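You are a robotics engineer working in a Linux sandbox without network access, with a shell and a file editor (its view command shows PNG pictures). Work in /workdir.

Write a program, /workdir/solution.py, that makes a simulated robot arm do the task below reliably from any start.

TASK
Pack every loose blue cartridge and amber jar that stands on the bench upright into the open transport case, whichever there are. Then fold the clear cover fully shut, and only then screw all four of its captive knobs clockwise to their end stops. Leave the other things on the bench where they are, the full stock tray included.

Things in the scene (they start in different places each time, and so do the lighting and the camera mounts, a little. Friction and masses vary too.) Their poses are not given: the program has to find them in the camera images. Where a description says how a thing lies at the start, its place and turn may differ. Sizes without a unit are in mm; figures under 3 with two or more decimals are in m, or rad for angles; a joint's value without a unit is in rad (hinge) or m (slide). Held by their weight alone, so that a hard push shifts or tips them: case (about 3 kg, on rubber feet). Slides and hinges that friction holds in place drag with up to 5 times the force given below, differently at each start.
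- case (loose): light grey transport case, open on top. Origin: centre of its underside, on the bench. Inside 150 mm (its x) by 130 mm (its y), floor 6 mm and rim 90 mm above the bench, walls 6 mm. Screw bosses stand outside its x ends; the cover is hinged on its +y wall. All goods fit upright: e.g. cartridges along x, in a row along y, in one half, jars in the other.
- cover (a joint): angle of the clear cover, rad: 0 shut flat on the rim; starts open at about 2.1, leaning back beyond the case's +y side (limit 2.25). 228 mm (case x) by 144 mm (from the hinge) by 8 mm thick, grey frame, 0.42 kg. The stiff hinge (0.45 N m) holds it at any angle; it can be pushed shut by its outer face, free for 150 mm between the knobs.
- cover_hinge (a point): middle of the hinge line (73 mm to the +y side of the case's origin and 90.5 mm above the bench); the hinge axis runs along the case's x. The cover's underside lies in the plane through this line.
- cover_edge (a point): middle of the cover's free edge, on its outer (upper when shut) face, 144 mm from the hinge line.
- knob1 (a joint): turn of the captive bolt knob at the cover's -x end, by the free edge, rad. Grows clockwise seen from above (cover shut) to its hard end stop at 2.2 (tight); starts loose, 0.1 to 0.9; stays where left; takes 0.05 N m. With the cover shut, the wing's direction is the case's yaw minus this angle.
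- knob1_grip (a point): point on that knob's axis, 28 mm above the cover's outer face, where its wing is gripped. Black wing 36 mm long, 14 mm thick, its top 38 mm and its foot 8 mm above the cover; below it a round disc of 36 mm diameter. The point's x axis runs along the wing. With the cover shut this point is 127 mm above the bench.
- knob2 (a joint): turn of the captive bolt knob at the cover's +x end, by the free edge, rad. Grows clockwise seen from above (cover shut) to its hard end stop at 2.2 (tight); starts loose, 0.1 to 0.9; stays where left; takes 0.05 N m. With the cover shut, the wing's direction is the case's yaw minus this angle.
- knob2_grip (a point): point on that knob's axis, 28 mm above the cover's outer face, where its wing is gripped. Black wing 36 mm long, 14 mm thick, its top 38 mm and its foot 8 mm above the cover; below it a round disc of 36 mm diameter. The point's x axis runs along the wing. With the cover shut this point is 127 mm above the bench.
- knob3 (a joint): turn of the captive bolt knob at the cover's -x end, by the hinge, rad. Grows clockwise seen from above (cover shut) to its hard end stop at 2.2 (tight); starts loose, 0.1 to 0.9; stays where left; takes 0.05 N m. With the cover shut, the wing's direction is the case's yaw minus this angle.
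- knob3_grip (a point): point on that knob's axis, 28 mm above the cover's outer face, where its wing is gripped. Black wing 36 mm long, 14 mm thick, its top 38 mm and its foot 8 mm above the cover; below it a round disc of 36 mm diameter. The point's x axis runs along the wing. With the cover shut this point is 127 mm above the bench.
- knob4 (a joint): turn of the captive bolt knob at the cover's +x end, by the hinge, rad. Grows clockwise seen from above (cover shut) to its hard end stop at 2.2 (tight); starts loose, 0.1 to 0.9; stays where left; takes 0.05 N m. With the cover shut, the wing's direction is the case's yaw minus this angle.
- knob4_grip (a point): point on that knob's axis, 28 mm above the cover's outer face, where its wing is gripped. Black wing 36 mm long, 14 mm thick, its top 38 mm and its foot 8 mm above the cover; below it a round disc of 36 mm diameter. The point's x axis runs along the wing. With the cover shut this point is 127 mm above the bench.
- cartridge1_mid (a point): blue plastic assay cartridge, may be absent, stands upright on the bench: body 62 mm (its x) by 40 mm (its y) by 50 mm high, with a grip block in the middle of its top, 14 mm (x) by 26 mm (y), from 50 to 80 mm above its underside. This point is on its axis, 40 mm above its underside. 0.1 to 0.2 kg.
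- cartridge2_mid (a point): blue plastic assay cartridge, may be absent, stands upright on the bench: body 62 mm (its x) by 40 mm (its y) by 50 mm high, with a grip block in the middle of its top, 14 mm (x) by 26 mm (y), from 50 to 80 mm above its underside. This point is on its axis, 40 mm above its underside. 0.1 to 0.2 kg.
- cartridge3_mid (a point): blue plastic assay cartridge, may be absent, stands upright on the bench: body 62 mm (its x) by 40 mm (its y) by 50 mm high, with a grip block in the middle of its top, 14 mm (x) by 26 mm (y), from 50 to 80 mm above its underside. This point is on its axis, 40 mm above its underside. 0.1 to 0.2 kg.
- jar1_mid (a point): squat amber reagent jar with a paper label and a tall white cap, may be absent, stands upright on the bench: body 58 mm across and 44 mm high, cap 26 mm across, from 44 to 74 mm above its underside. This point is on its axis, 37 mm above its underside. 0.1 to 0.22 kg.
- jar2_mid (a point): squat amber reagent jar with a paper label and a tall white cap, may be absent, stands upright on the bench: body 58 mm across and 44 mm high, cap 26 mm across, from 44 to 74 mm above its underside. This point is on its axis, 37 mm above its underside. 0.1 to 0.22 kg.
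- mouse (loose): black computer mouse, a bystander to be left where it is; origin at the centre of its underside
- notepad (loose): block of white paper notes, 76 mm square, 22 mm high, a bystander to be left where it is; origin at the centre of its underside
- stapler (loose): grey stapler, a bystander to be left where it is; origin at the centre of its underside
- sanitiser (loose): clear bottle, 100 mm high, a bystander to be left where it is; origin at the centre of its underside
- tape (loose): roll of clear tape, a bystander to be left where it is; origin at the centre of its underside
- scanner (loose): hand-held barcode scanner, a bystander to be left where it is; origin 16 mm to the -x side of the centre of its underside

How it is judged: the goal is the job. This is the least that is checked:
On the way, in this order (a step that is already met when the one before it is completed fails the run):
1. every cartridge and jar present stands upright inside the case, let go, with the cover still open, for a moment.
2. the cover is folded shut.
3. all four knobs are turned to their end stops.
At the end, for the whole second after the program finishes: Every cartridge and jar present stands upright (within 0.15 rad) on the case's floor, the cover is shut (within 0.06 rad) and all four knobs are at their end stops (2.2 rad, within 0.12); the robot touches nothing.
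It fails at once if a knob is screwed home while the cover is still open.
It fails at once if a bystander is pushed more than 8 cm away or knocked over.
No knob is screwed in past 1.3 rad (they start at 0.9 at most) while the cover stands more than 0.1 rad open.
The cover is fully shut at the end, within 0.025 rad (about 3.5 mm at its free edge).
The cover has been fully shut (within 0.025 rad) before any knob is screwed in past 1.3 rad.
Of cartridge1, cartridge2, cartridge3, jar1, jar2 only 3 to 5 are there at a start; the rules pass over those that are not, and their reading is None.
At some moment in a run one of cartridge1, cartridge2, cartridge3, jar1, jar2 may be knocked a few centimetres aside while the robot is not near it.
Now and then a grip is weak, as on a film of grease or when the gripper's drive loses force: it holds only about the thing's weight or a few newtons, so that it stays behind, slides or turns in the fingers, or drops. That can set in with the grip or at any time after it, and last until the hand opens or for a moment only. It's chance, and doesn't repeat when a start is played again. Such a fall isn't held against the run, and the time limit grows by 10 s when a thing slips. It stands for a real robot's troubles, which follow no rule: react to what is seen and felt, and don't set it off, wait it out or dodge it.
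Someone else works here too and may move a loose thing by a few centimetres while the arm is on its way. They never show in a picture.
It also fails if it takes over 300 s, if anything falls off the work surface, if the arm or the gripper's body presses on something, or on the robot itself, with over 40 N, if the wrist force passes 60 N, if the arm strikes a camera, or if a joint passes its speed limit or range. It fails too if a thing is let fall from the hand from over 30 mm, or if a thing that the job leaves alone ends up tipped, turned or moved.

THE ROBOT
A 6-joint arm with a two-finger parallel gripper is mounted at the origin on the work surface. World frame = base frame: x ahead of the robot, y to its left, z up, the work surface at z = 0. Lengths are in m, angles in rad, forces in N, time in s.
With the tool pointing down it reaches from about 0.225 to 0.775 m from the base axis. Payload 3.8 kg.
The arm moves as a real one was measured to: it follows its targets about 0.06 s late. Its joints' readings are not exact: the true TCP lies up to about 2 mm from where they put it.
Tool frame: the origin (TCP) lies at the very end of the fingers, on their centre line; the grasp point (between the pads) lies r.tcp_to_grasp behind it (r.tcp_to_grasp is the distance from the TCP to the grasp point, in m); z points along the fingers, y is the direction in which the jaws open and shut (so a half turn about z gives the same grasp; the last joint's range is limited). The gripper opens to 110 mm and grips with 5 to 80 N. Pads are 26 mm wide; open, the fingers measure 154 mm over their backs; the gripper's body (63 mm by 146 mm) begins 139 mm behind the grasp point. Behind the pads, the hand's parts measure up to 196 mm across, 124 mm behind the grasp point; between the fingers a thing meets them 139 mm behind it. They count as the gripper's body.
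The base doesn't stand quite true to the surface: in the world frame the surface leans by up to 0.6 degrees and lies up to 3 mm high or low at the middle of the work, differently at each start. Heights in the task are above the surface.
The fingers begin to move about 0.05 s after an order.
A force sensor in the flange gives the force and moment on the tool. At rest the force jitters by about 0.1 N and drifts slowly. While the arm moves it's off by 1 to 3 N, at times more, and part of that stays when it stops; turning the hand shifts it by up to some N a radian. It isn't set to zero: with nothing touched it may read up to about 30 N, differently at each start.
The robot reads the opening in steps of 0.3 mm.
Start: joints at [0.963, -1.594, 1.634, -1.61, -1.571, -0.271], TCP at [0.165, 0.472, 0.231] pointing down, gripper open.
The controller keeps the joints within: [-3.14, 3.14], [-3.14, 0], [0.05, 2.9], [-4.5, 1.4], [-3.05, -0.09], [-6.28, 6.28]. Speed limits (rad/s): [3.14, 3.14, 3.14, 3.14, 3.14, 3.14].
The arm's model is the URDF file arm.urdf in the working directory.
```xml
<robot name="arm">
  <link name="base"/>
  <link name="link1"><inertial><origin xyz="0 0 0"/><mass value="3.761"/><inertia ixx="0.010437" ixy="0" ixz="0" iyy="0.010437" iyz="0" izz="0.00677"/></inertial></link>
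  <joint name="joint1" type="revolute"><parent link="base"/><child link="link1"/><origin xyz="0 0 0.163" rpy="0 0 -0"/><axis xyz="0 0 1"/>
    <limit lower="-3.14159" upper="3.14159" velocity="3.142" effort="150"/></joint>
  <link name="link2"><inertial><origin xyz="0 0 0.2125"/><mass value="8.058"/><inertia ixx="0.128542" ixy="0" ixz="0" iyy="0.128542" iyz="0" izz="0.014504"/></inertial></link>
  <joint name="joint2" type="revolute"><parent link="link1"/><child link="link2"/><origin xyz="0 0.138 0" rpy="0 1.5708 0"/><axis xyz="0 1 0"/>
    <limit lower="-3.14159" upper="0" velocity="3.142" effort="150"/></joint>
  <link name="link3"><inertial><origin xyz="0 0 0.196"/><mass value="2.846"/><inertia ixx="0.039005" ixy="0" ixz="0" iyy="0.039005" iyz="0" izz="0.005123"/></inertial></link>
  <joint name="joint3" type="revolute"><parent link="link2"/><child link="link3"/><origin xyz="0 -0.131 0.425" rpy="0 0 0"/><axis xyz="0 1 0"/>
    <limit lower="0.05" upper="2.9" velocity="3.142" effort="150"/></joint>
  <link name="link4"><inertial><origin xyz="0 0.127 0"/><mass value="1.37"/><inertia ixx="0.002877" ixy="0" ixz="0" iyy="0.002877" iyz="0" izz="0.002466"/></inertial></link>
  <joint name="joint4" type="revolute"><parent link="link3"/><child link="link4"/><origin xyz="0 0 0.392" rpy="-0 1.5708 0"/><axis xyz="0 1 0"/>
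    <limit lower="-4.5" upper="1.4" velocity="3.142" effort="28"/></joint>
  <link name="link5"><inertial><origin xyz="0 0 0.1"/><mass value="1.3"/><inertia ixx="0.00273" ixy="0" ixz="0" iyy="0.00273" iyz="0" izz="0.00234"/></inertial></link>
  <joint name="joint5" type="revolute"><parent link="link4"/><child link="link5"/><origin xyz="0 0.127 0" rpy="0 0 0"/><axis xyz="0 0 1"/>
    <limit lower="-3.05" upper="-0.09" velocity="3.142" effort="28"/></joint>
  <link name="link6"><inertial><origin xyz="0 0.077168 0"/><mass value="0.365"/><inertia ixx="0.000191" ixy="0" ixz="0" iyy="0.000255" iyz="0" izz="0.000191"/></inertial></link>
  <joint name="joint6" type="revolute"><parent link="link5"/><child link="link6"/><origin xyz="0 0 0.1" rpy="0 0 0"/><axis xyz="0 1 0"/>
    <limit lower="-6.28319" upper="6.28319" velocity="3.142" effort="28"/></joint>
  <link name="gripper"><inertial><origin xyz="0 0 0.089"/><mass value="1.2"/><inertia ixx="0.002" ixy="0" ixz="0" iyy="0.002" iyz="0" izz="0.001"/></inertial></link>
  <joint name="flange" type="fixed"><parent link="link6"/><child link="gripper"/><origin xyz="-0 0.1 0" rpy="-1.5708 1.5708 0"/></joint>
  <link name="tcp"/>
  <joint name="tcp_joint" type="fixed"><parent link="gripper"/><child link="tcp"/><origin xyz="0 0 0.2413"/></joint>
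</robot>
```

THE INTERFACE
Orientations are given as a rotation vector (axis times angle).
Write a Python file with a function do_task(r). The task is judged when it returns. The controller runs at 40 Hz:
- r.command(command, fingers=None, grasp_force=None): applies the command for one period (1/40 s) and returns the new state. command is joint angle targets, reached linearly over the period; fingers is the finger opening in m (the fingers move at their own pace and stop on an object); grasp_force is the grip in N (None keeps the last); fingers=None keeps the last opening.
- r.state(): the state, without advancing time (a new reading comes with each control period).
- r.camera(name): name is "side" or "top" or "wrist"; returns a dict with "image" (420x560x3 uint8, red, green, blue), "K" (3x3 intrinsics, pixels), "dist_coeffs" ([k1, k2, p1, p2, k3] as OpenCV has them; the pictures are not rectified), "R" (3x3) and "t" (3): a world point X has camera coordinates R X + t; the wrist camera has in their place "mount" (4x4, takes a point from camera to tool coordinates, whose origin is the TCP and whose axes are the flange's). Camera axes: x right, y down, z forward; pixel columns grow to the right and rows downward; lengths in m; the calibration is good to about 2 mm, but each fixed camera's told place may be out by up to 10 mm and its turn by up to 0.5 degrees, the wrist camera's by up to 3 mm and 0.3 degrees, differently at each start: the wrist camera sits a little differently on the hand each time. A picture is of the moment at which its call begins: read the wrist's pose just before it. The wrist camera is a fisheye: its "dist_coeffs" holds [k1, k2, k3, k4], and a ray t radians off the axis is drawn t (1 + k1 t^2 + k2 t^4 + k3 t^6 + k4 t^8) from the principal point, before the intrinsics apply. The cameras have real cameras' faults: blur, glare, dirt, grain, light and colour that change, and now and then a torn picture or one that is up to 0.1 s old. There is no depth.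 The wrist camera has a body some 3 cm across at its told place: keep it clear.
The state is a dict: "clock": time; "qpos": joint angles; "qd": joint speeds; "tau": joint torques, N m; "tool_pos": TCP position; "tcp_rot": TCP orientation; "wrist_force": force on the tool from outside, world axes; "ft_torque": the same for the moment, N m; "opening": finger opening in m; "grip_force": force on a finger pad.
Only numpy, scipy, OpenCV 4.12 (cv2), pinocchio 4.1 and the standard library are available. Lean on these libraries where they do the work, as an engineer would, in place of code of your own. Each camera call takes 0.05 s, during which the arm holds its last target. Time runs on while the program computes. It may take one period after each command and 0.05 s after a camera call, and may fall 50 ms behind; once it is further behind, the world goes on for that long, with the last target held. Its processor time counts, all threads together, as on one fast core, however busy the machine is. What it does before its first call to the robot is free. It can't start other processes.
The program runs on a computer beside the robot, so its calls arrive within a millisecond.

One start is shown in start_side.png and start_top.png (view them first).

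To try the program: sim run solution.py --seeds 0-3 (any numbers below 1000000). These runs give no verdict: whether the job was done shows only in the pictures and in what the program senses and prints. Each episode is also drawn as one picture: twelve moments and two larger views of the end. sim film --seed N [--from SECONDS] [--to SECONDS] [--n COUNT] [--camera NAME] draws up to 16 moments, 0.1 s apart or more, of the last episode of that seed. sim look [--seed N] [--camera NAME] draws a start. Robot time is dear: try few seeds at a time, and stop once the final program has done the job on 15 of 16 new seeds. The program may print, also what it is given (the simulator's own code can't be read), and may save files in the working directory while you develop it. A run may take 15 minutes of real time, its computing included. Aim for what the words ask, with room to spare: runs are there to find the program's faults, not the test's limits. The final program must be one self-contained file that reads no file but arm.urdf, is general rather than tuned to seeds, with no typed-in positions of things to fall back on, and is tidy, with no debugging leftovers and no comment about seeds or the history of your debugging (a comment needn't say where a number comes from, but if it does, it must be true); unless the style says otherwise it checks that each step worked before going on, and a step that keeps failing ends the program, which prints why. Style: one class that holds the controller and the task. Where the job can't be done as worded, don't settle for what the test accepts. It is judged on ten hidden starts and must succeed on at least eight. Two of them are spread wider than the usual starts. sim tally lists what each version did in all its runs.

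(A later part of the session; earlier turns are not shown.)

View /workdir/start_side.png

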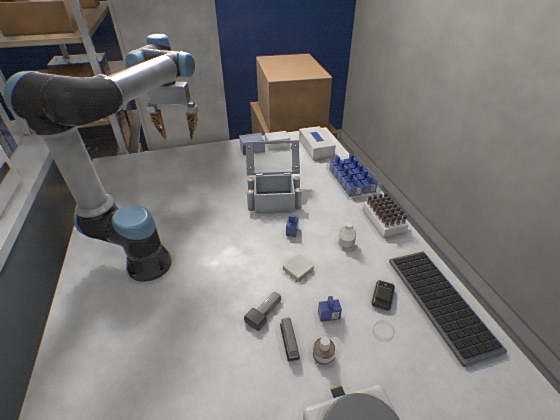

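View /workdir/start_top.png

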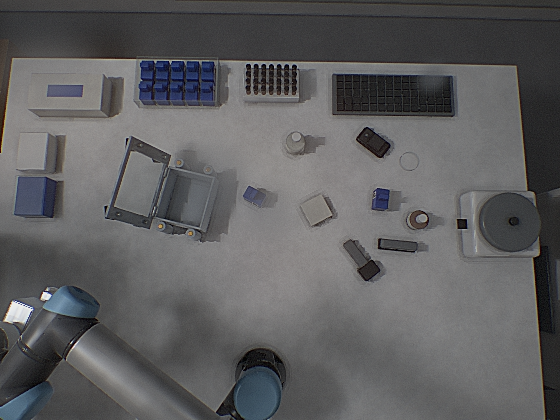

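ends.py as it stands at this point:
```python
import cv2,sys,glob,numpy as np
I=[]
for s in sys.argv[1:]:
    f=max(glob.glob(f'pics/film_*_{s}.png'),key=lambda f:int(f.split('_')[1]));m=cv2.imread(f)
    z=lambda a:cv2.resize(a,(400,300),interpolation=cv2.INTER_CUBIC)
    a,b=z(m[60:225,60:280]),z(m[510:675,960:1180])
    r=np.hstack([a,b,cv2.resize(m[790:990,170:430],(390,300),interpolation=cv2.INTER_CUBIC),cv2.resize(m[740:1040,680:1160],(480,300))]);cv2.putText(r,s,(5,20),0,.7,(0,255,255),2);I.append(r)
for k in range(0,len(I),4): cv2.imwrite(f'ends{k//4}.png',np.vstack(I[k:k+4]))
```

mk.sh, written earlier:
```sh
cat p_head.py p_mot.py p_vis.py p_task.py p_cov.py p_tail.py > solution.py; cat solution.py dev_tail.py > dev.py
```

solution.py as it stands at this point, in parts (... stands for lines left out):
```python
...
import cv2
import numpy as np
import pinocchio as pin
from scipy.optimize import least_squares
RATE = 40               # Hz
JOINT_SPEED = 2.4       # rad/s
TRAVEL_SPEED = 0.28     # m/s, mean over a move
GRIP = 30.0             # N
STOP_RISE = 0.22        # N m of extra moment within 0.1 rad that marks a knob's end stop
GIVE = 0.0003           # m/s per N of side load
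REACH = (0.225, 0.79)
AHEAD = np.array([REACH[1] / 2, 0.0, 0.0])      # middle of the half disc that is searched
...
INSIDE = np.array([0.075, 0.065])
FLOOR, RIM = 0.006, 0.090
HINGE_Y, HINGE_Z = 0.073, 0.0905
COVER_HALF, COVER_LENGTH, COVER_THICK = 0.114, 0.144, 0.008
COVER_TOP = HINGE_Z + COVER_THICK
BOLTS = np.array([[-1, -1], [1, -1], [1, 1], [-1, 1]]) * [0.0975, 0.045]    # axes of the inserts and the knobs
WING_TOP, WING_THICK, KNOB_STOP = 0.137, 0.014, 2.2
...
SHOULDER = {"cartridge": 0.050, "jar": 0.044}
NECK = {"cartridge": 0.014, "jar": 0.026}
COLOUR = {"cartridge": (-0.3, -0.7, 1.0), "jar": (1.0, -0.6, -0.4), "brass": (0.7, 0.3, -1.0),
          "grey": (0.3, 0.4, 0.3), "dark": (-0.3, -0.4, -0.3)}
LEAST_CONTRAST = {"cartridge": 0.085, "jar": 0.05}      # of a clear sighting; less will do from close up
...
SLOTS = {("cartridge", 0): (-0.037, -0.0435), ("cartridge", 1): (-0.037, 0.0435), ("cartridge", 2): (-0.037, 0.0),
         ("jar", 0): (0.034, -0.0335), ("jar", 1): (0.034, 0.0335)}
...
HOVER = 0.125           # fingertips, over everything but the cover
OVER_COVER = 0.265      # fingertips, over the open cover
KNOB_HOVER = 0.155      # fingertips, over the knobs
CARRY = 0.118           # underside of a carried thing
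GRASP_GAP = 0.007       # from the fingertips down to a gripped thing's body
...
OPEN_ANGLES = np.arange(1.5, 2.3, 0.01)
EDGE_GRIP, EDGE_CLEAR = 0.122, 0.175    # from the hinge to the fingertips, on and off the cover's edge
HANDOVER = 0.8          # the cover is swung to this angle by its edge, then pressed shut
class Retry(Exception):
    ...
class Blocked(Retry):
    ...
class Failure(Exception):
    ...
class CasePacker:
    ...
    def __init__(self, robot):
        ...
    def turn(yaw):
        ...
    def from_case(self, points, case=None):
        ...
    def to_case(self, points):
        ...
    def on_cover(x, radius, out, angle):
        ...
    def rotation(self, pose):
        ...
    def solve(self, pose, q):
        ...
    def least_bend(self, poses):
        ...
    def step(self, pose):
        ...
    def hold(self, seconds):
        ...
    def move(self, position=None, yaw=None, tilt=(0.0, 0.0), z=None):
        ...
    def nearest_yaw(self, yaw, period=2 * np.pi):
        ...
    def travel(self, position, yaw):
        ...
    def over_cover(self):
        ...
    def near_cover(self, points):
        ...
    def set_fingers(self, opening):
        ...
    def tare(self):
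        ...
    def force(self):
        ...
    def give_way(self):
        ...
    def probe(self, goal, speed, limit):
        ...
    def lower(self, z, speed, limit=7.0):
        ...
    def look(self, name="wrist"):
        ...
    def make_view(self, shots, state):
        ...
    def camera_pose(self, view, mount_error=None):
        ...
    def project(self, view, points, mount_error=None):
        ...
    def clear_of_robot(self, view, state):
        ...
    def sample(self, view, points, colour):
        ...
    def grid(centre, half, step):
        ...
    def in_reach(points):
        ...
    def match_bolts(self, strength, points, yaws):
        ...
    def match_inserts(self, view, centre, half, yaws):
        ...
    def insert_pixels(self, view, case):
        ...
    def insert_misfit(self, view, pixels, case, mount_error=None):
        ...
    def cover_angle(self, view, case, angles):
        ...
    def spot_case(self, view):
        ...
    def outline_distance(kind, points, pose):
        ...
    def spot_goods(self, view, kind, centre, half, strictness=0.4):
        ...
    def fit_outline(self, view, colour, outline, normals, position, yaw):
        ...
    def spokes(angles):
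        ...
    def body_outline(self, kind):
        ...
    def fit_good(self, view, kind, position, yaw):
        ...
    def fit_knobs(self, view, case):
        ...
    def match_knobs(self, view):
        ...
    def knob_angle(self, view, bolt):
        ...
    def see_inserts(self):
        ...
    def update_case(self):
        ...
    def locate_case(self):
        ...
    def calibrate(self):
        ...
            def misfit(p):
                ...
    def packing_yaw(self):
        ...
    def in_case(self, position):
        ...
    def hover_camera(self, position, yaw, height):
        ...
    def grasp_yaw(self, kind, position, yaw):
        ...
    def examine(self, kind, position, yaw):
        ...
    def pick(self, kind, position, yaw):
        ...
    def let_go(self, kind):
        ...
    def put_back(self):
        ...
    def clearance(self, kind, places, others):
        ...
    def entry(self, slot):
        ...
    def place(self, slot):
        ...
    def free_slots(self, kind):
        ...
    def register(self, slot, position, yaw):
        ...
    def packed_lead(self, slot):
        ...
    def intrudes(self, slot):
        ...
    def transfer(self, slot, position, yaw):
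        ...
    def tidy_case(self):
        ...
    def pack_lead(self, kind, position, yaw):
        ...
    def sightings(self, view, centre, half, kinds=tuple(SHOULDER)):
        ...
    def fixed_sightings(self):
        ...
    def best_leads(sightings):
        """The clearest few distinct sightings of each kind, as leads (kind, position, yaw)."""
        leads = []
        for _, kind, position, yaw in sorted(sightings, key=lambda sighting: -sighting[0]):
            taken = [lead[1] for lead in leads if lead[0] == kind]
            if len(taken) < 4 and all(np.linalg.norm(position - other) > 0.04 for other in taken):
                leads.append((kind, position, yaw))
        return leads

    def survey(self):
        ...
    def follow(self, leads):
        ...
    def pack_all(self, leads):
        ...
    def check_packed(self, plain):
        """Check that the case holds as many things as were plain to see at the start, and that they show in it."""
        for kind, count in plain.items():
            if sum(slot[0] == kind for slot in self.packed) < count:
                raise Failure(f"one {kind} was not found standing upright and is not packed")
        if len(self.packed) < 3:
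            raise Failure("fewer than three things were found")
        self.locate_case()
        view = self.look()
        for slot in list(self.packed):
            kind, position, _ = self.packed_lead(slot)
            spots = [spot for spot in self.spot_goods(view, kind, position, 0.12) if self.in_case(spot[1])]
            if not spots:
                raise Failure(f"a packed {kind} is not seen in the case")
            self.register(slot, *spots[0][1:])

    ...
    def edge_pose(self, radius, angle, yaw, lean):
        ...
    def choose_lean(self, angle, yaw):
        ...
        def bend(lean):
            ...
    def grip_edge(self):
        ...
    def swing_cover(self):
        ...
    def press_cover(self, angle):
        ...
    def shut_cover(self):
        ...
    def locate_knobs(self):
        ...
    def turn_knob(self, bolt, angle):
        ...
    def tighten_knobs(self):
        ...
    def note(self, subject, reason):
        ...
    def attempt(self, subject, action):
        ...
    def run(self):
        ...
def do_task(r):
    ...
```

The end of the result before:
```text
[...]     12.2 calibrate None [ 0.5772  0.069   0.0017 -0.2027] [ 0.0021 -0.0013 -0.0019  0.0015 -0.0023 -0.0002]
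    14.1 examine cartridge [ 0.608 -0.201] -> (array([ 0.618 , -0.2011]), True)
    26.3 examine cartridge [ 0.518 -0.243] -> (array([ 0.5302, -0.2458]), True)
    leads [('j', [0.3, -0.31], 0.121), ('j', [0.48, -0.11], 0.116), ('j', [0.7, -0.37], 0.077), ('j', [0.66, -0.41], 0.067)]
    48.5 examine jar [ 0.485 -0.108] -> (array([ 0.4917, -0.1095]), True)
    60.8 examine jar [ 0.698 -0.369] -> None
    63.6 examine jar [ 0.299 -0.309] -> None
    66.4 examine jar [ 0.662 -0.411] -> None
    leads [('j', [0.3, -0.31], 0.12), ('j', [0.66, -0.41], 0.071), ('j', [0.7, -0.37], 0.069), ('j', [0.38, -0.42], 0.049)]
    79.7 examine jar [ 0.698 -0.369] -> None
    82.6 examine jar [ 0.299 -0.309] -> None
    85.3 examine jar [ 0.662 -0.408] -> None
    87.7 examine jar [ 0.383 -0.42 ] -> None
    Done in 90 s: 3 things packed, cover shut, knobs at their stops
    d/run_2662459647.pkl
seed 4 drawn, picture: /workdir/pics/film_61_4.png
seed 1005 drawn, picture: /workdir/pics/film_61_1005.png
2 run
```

```bash
cd /workdir; rm -f d/run_*; python3 - <<'E'
s=open('p_task.py').read()
s=s.replace("len(taken) < 4","len(taken) < 6")
s=s.replace('''        """Check that the case holds as many things as were plain to see at the start, and that they show in it."""''','''        """Check that the packed things show in the case, and that no mishap has lost one of the `plain` counts."""''')
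s=s.replace("            if sum(slot[0] == kind for slot in self.packed) < count:","            if self.mishaps and sum(slot[0] == kind for slot in self.packed) < count:")
open('p_task.py','w').write(s)
E
sh mk.sh; md5sum solution.py; awk 'length>120' solution.py; grep -n "print\|seed\|dismissed" solution.py; sim run solution.py --seeds 2000-2007; python3 ends.py $(seq 2000 2007)
```

View /workdir/ends0.png

View /workdir/ends1.png

```text
573268c6368684700700f7f36c3138de  solution.py
        print(f"Done in {self.state['clock']:.0f} s: {len(self.packed)} things packed, cover shut, knobs at their stops")
987:        print(f"{self.state['clock']:.1f} s, {subject}: {reason}")
1010:        print(f"Done in {self.state['clock']:.0f} s: {len(self.packed)} things packed, cover shut, knobs at their stops")
1017:        print(f"Stopped: {reason}")
seed 2000: ran (155.51 s, 0.58 s of it while the program computed)
  peaks (forces smoothed over 0.04 s; joint_speed as a share of its limit): {'wrist_N': 21.92, 'joint_speed': 0.75}; upsets: ['cartridge1 was moved 18 mm at 15.5 s', 'cartridge3 knocked at 57.7 s']
  printed:
    59.2 s, cartridge: its slot is blocked
    Done in 154 s: 4 things packed, cover shut, knobs at their stops
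seed 2001: ran (104.53 s, 0.61 s of it while the program computed)
  peaks (forces smoothed over 0.04 s; joint_speed as a share of its limit): {'wrist_N': 20.41, 'joint_speed': 0.73}
  printed:
    Done in 103 s: 3 things packed, cover shut, knobs at their stops
seed 2002: ran (112.05 s, 0.57 s of it while the program computed)
  peaks (forces smoothed over 0.04 s; joint_speed as a share of its limit): {'wrist_N': 24.56, 'joint_speed': 0.72}
  printed:
    Done in 111 s: 3 things packed, cover shut, knobs at their stops
seed 2003: ran (117.72 s, 0.67 s of it while the program computed)
  peaks (forces smoothed over 0.04 s; joint_speed as a share of its limit): {'wrist_N': 23.66, 'joint_speed': 0.7}
  printed:
    Done in 116 s: 4 things packed, cover shut, knobs at their stops
seed 2004: ran (143.33 s, 0.61 s of it while the program computed)
  peaks (forces smoothed over 0.04 s; joint_speed as a share of its limit): {'wrist_N': 22.02, 'joint_speed': 0.75}; upsets: ['cartridge1 was moved 35 mm at 11.9 s', 'cartridge1 knocked at 47.5 s']
  printed:
    51.8 s, cartridge: the grip is weak
    71.4 s, cartridge: the grip is weak
    Done in 142 s: 5 things packed, cover shut, knobs at their stops
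seed 2005: ran (115.27 s, 0.6 s of it while the program computed)
  peaks (forces smoothed over 0.04 s; joint_speed as a share of its limit): {'wrist_N': 21.98, 'joint_speed': 0.72}; upsets: ['cartridge1 was moved 27 mm at 14.1 s', 'cartridge1 knocked at 35.6 s']
  printed:
    Done in 114 s: 4 things packed, cover shut, knobs at their stops
seed 2006: ran (123.05 s, 0.6 s of it while the program computed)
  peaks (forces smoothed over 0.04 s; joint_speed as a share of its limit): {'wrist_N': 18.69, 'joint_speed': 0.74}; upsets: ['cartridge1 was moved 24 mm at 12.9 s', 'cartridge3 knocked at 54.1 s']
  printed:
    40.2 s, cartridge: the grip is weak
    Done in 122 s: 4 things packed, cover shut, knobs at their stops
seed 2007: ran (105.3 s, 0.57 s of it while the program computed)
  peaks (forces smoothed over 0.04 s; joint_speed as a share of its limit): {'wrist_N': 21.58, 'joint_speed': 0.7}; upsets: ['cartridge1 was moved 34 mm at 12.3 s', 'cartridge3 knocked at 48.6 s']
  printed:
    Done in 104 s: 3 things packed, cover shut, knobs at their stops
seed 2000 drawn, picture: /workdir/pics/film_69_2000.png
seed 2001 drawn, picture: /workdir/pics/film_69_2001.png
seed 2002 drawn, picture: /workdir/pics/film_69_2002.png
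seed 2003 drawn, picture: /workdir/pics/film_69_2003.png
seed 2004 drawn, picture: /workdir/pics/film_69_2004.png
seed 2005 drawn, picture: /workdir/pics/film_69_2005.png
seed 2006 drawn, picture: /workdir/pics/film_69_2006.png
seed 2007 drawn, picture: /workdir/pics/film_69_2007.png
8 run
```

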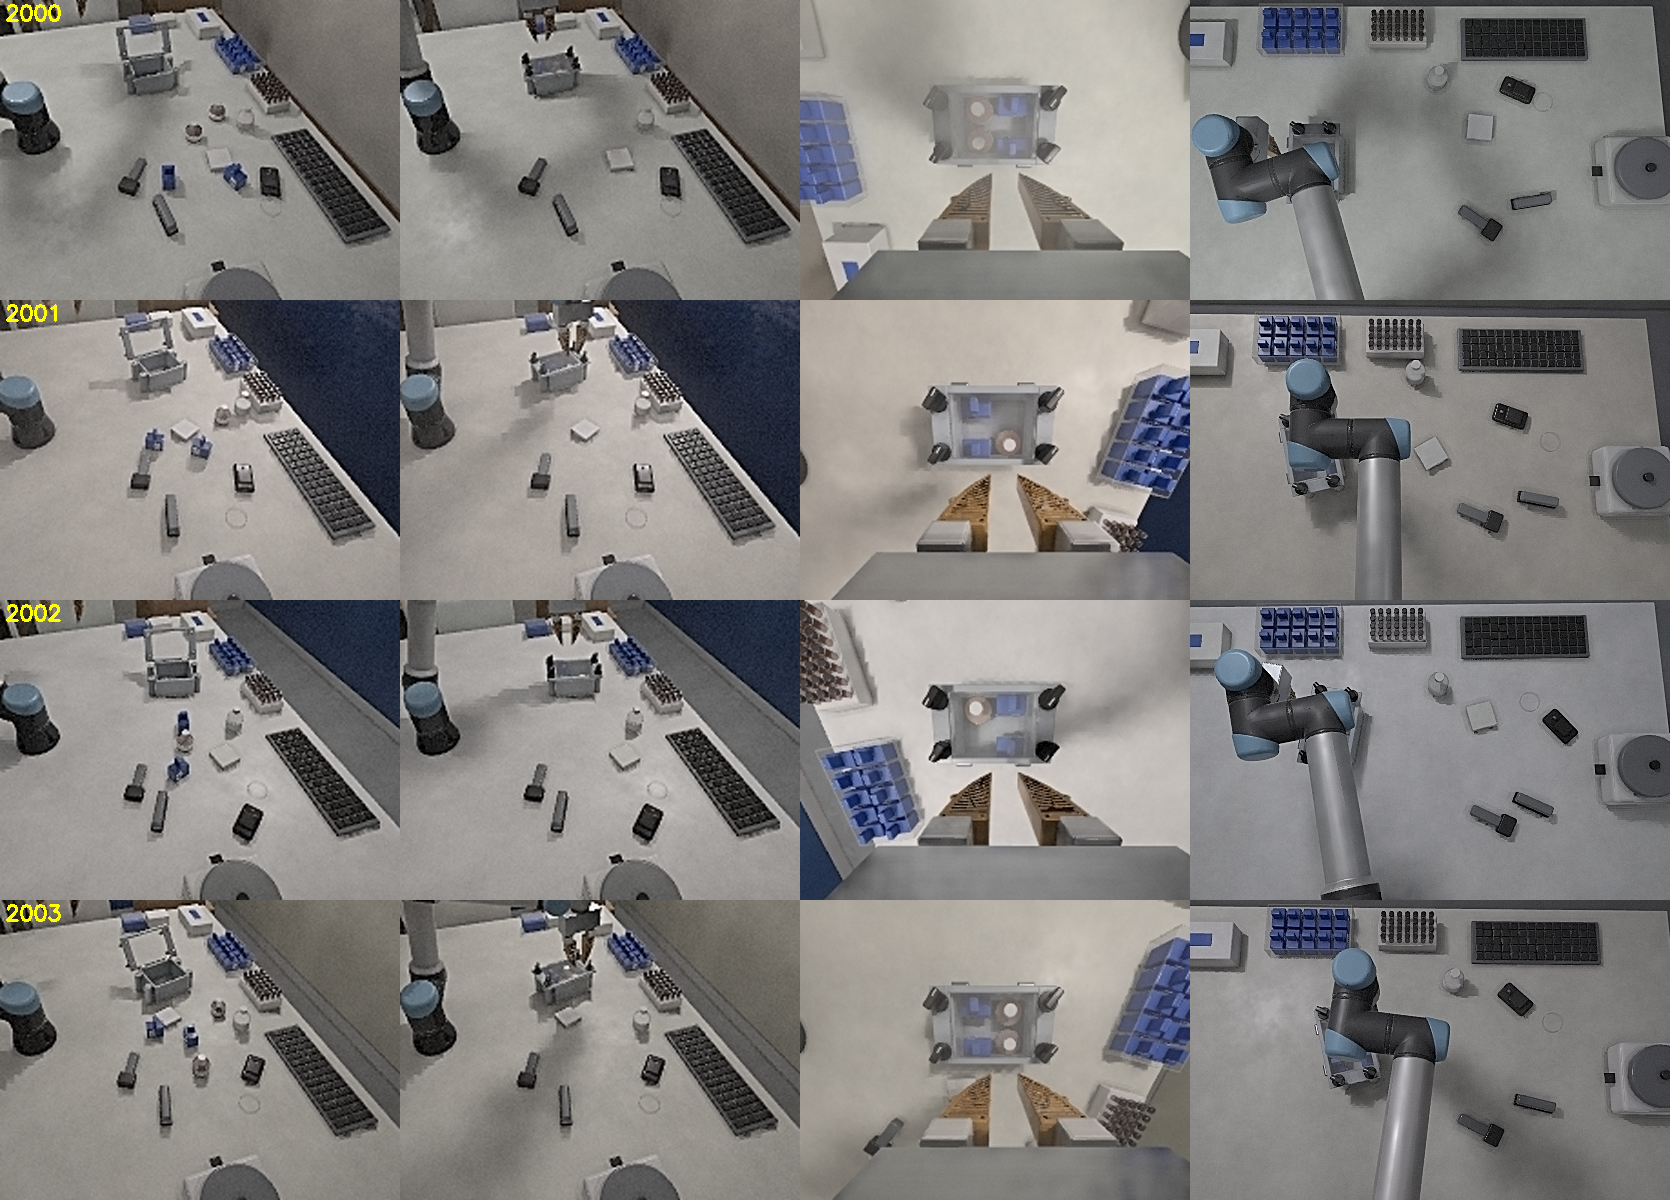

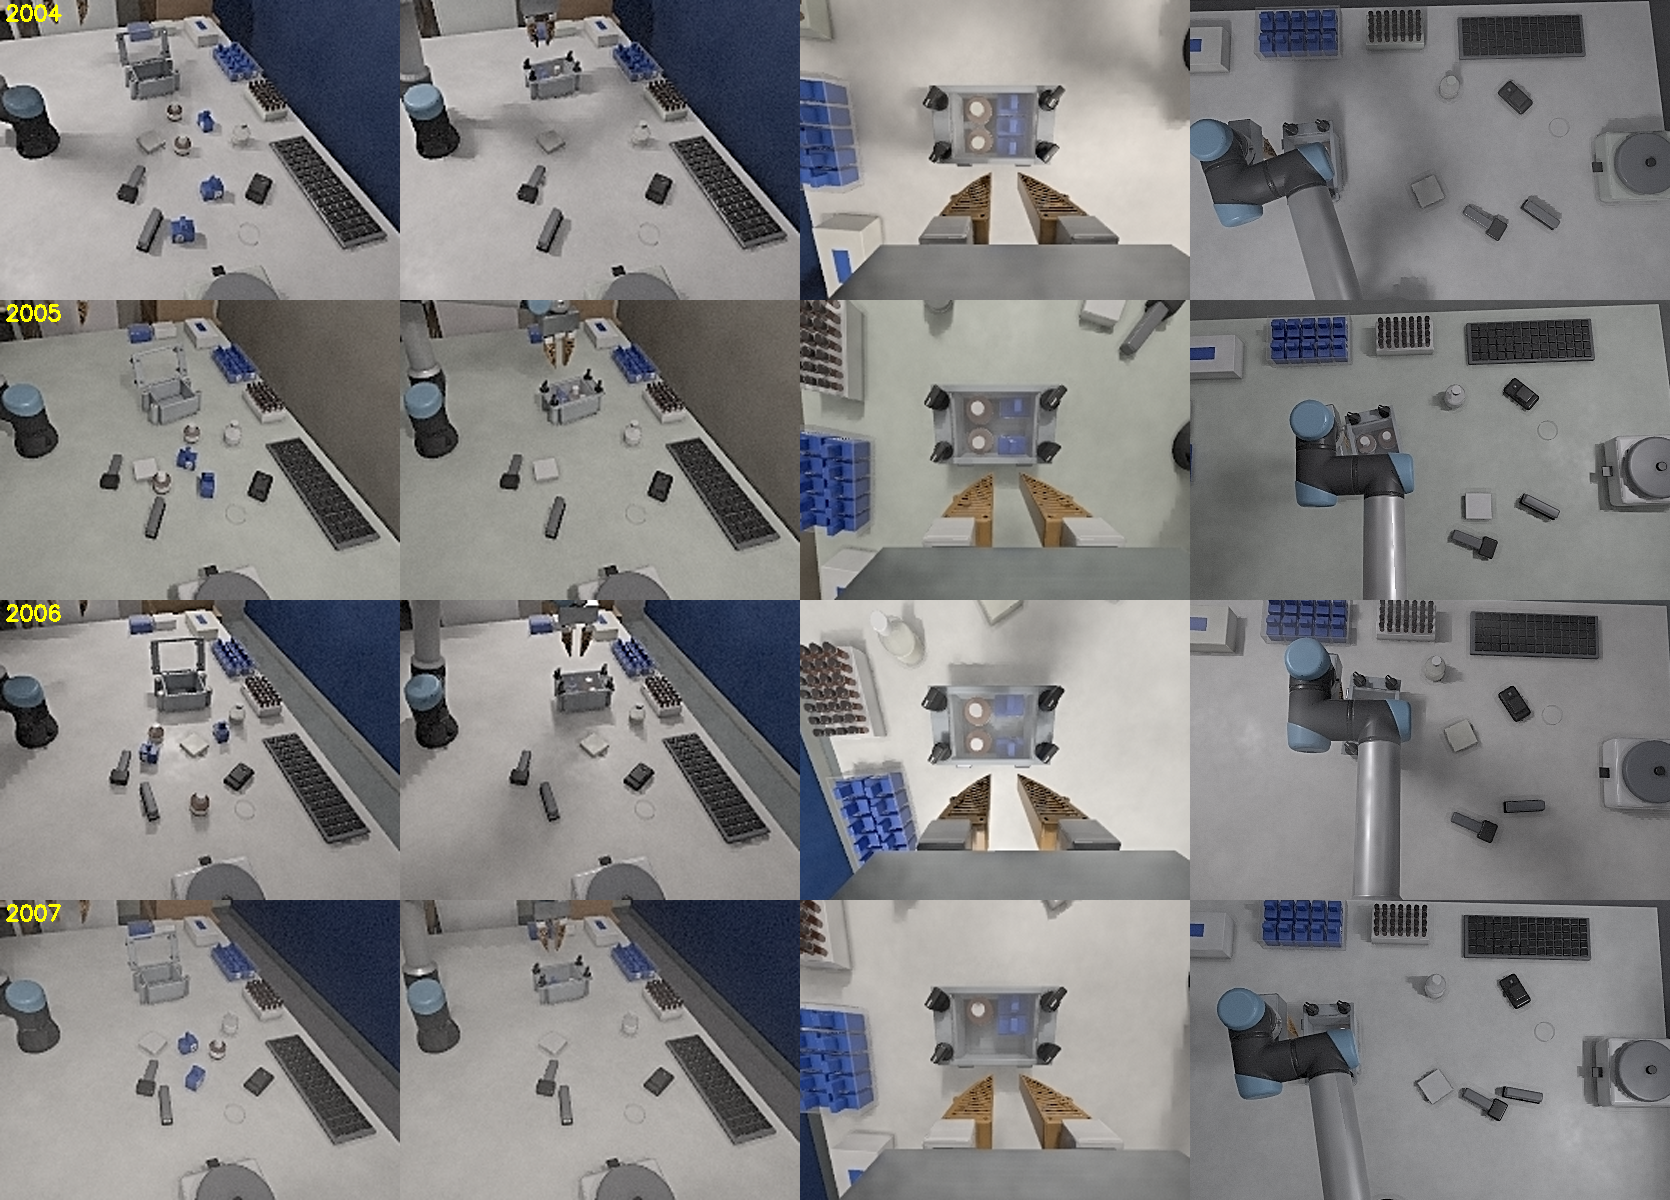

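```bash
cd /workdir; sim run solution.py --seeds 2008-2015; python3 ends.py $(seq 2008 2015); md5sum solution.py; sim tally solution.py | tail -8
```

View /workdir/ends0.png

View /workdir/ends1.png

```text
seed 2008: ran (137.01 s, 0.56 s of it while the program computed)
  peaks (forces smoothed over 0.04 s; joint_speed as a share of its limit): {'wrist_N': 23.03, 'joint_speed': 0.71}; upsets: ['cartridge1 knocked at 11.4 s']
  printed:
    15.7 s, jar: the grip is weak
    Done in 136 s: 5 things packed, cover shut, knobs at their stops
seed 2009: ran (123.42 s, 0.64 s of it while the program computed)
  peaks (forces smoothed over 0.04 s; joint_speed as a share of its limit): {'wrist_N': 22.7, 'joint_speed': 0.76}; upsets: ['cartridge1 was moved 31 mm at 12.1 s', 'jar1 knocked at 48.5 s']
  printed:
    17.0 s, cartridge: the grip is weak
    34.3 s, jar: the grip is weak
    40.2 s, jar: the grip is weak
    Done in 122 s: 3 things packed, cover shut, knobs at their stops
seed 2010: ran (128.43 s, 0.56 s of it while the program computed)
  peaks (forces smoothed over 0.04 s; joint_speed as a share of its limit): {'wrist_N': 22.7, 'joint_speed': 0.69}; upsets: ['cartridge1 knocked at 29.3 s']
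  printed:
    Done in 127 s: 5 things packed, cover shut, knobs at their stops
seed 2011: ran (99.51 s, 0.76 s of it while the program computed)
  peaks (forces smoothed over 0.04 s; joint_speed as a share of its limit): {'wrist_N': 11.22, 'joint_speed': 0.72}; upsets: ['cartridge1 was moved 30 mm at 12.6 s', 'jar2 knocked at 47.4 s']
  printed:
    Stopped: a packed jar is not seen in the case
seed 2012: ran (121.77 s, 0.59 s of it while the program computed)
  peaks (forces smoothed over 0.04 s; joint_speed as a share of its limit): {'wrist_N': 19.53, 'joint_speed': 0.69}; upsets: ['cartridge3 knocked at 64.3 s']
  printed:
    15.8 s, cartridge: the grip is weak
    Done in 120 s: 4 things packed, cover shut, knobs at their stops
seed 2013: ran (124.93 s, 0.58 s of it while the program computed)
  peaks (forces smoothed over 0.04 s; joint_speed as a share of its limit): {'wrist_N': 21.63, 'joint_speed': 0.74}; upsets: ['case was moved 24 mm at 4.7 s', 'jar2 knocked at 44.5 s']
  printed:
    Done in 123 s: 4 things packed, cover shut, knobs at their stops
seed 2014: ran (130.23 s, 0.58 s of it while the program computed)
  peaks (forces smoothed over 0.04 s; joint_speed as a share of its limit): {'wrist_N': 23.51, 'joint_speed': 0.72}; upsets: ['case was moved 28 mm at 4.3 s', 'jar1 knocked at 59.4 s']
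  printed:
    Done in 129 s: 4 things packed, cover shut, knobs at their stops
seed 2015: ran (128.27 s, 0.64 s of it while the program computed)
  peaks (forces smoothed over 0.04 s; joint_speed as a share of its limit): {'wrist_N': 21.34, 'joint_speed': 0.74}; upsets: ['case was moved 31 mm at 4.9 s']
  printed:
    Done in 127 s: 4 things packed, cover shut, knobs at their stops
seed 2008 drawn, picture: /workdir/pics/film_77_2008.png
seed 2009 drawn, picture: /workdir/pics/film_77_2009.png
seed 2010 drawn, picture: /workdir/pics/film_77_2010.png
seed 2011 drawn, picture: /workdir/pics/film_77_2011.png
seed 2012 drawn, picture: /workdir/pics/film_77_2012.png
seed 2013 drawn, picture: /workdir/pics/film_77_2013.png
seed 2014 drawn, picture: /workdir/pics/film_77_2014.png
seed 2015 drawn, picture: /workdir/pics/film_77_2015.png
8 run
573268c6368684700700f7f36c3138de  solution.py
version 9, inj2.py: 4 runs, on seeds 2,8-9,12; peak wrist force 21 N, highest fall 90 mm
version 10, dev.py: 8 runs, on seeds 2,30-36; peak wrist force 24 N, highest fall 1 mm
version 11, san.py: 4 runs, on seeds 3-4,6,9; peak wrist force 3 N, highest fall 0 mm
version 12, inj3.py: 3 runs, on seeds 1,11,23; peak wrist force 22 N, highest fall 0 mm
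version 13, solution.py: 8 runs, on seeds 1000-1007; peak wrist force 22 N, highest fall 0 mm
version 14, inj4.py: 1 runs, on seeds 1005; peak wrist force 11 N, highest fall 0 mm
version 15, inj4.py: 2 runs, on seeds 4,1005; peak wrist force 10 N, highest fall 0 mm
version 16, solution.py as it stands: 16 runs, on seeds 2000-2015; peak wrist force 25 N, highest fall 0 mm
```

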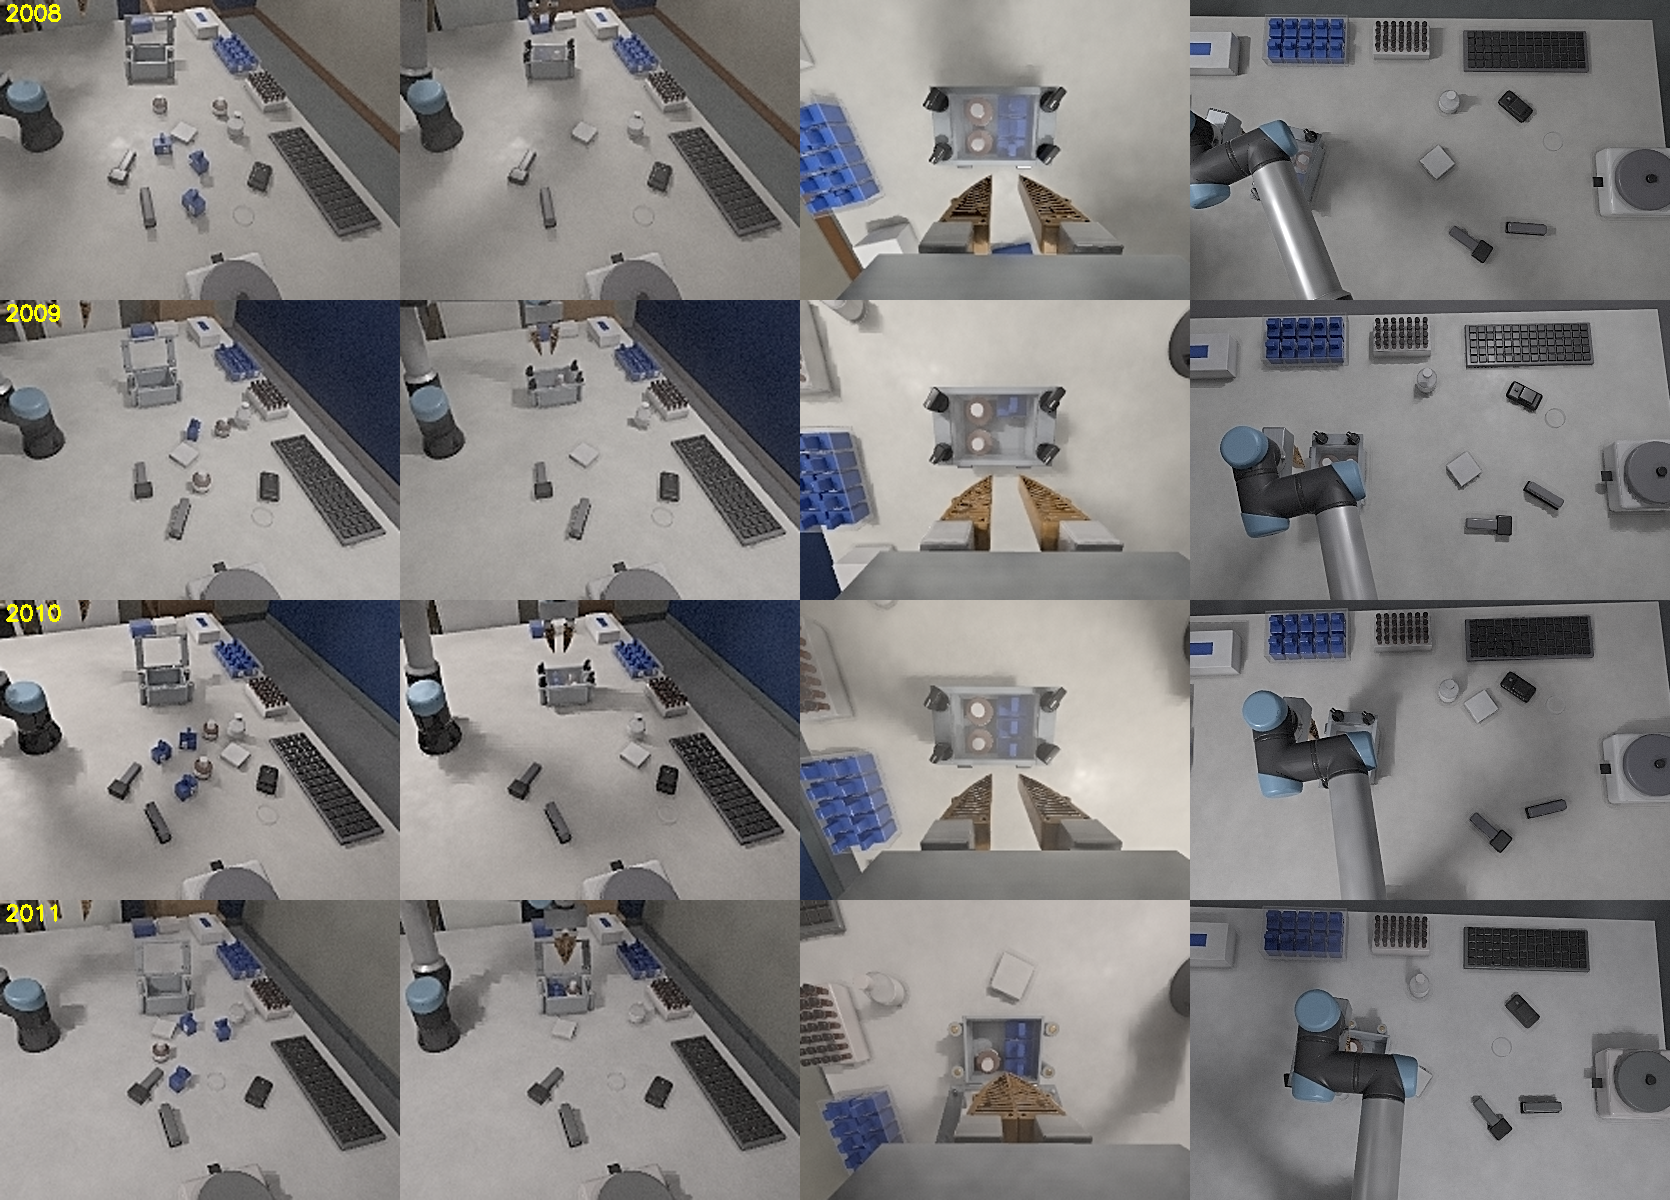

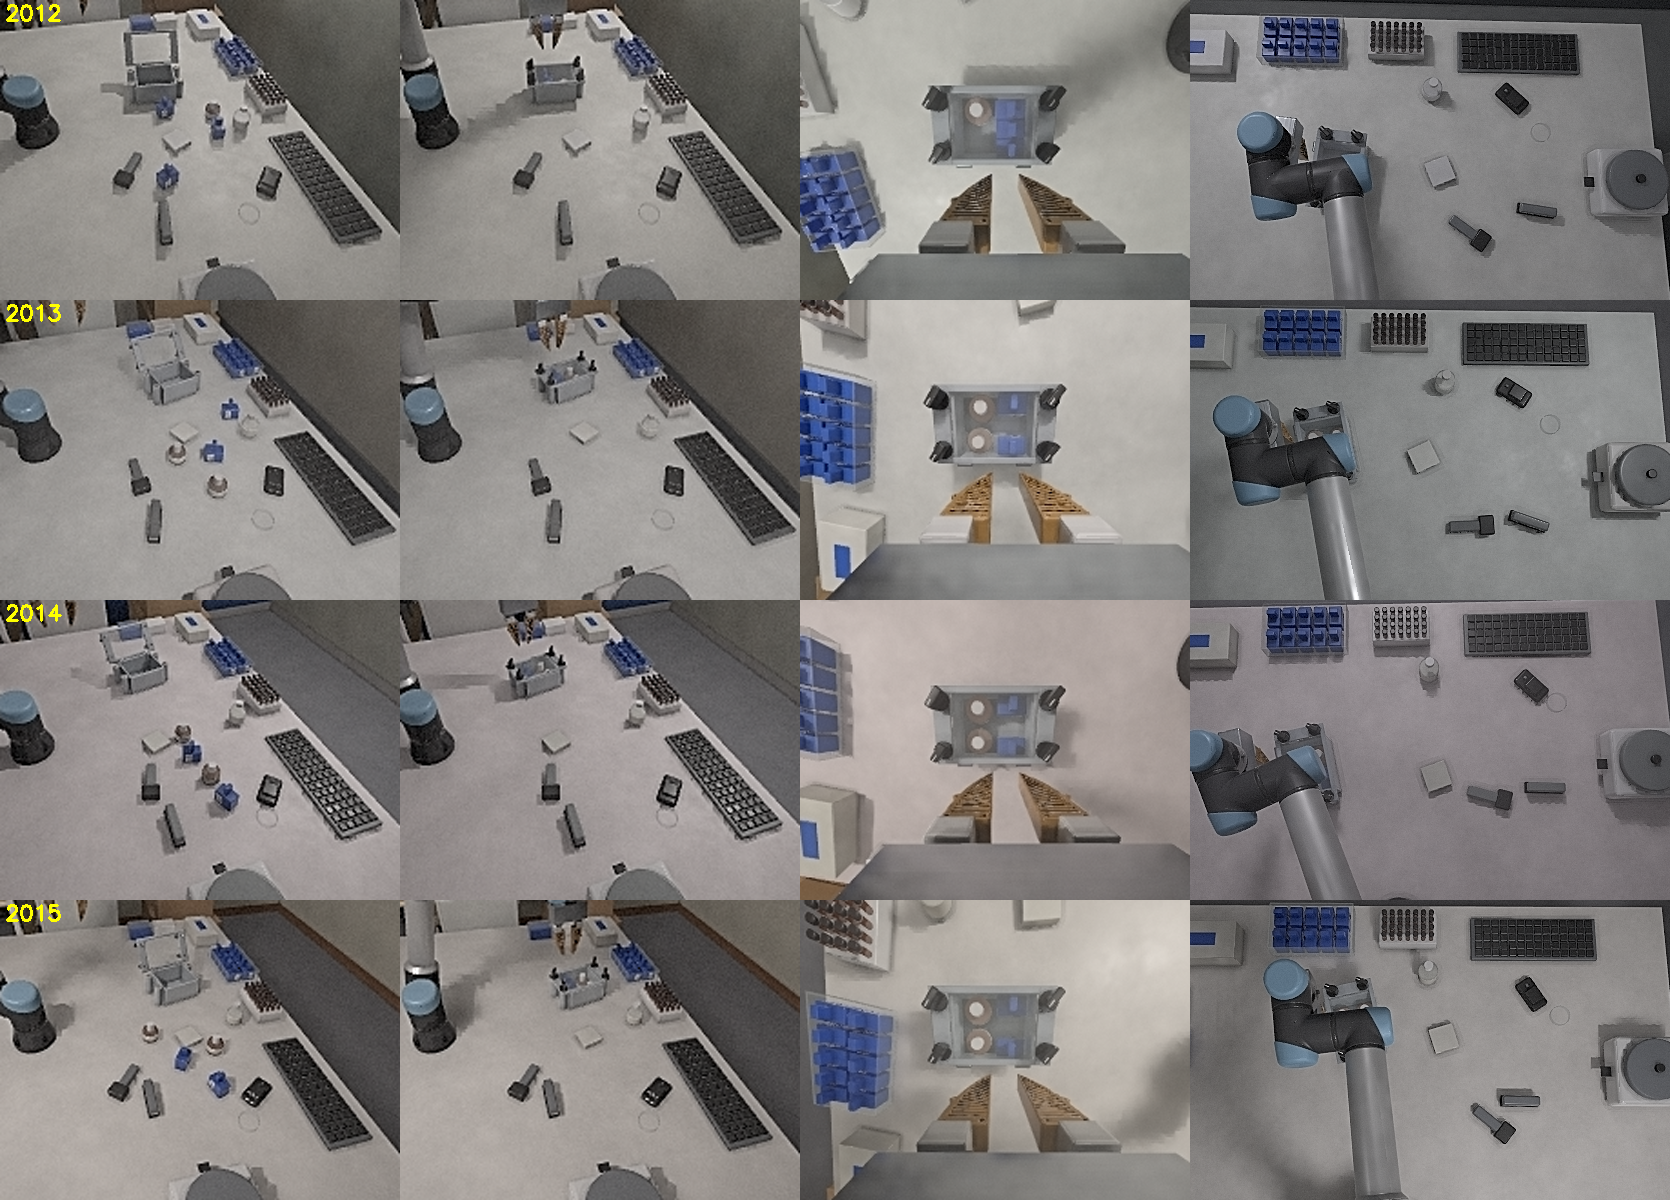

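```bash
cd /workdir; sim film --seed 2011 --from 44 --to 99 --n 16 --camera wrist | tee o.txt; cp $(grep -o '/workdir/pics/[^ ]*png' o.txt | tail -1) m.png
```

View /workdir/m.png

```text
picture: /workdir/pics/part_0_2011.png
```

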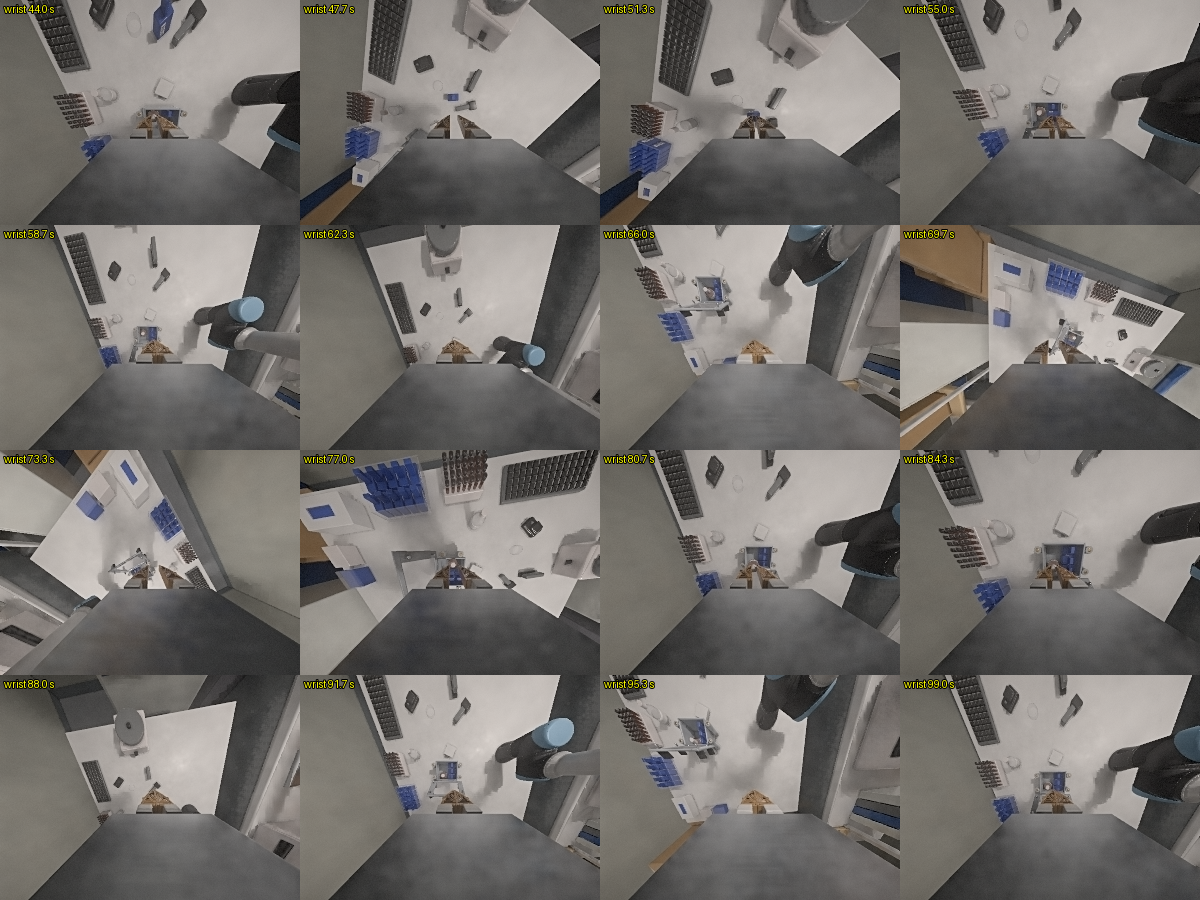

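```bash
cd /workdir; rm -rf d keep p_*.py t[0-9]*.py e[0-9].py inj*.py dev*.py base.py g.py lib.py san.py ends* m.png m2.png o.txt mk.sh; md5sum solution.py; ls
```

```text
573268c6368684700700f7f36c3138de  solution.py
arm.urdf
pics
solution.py
start_side.png
start_top.png
```

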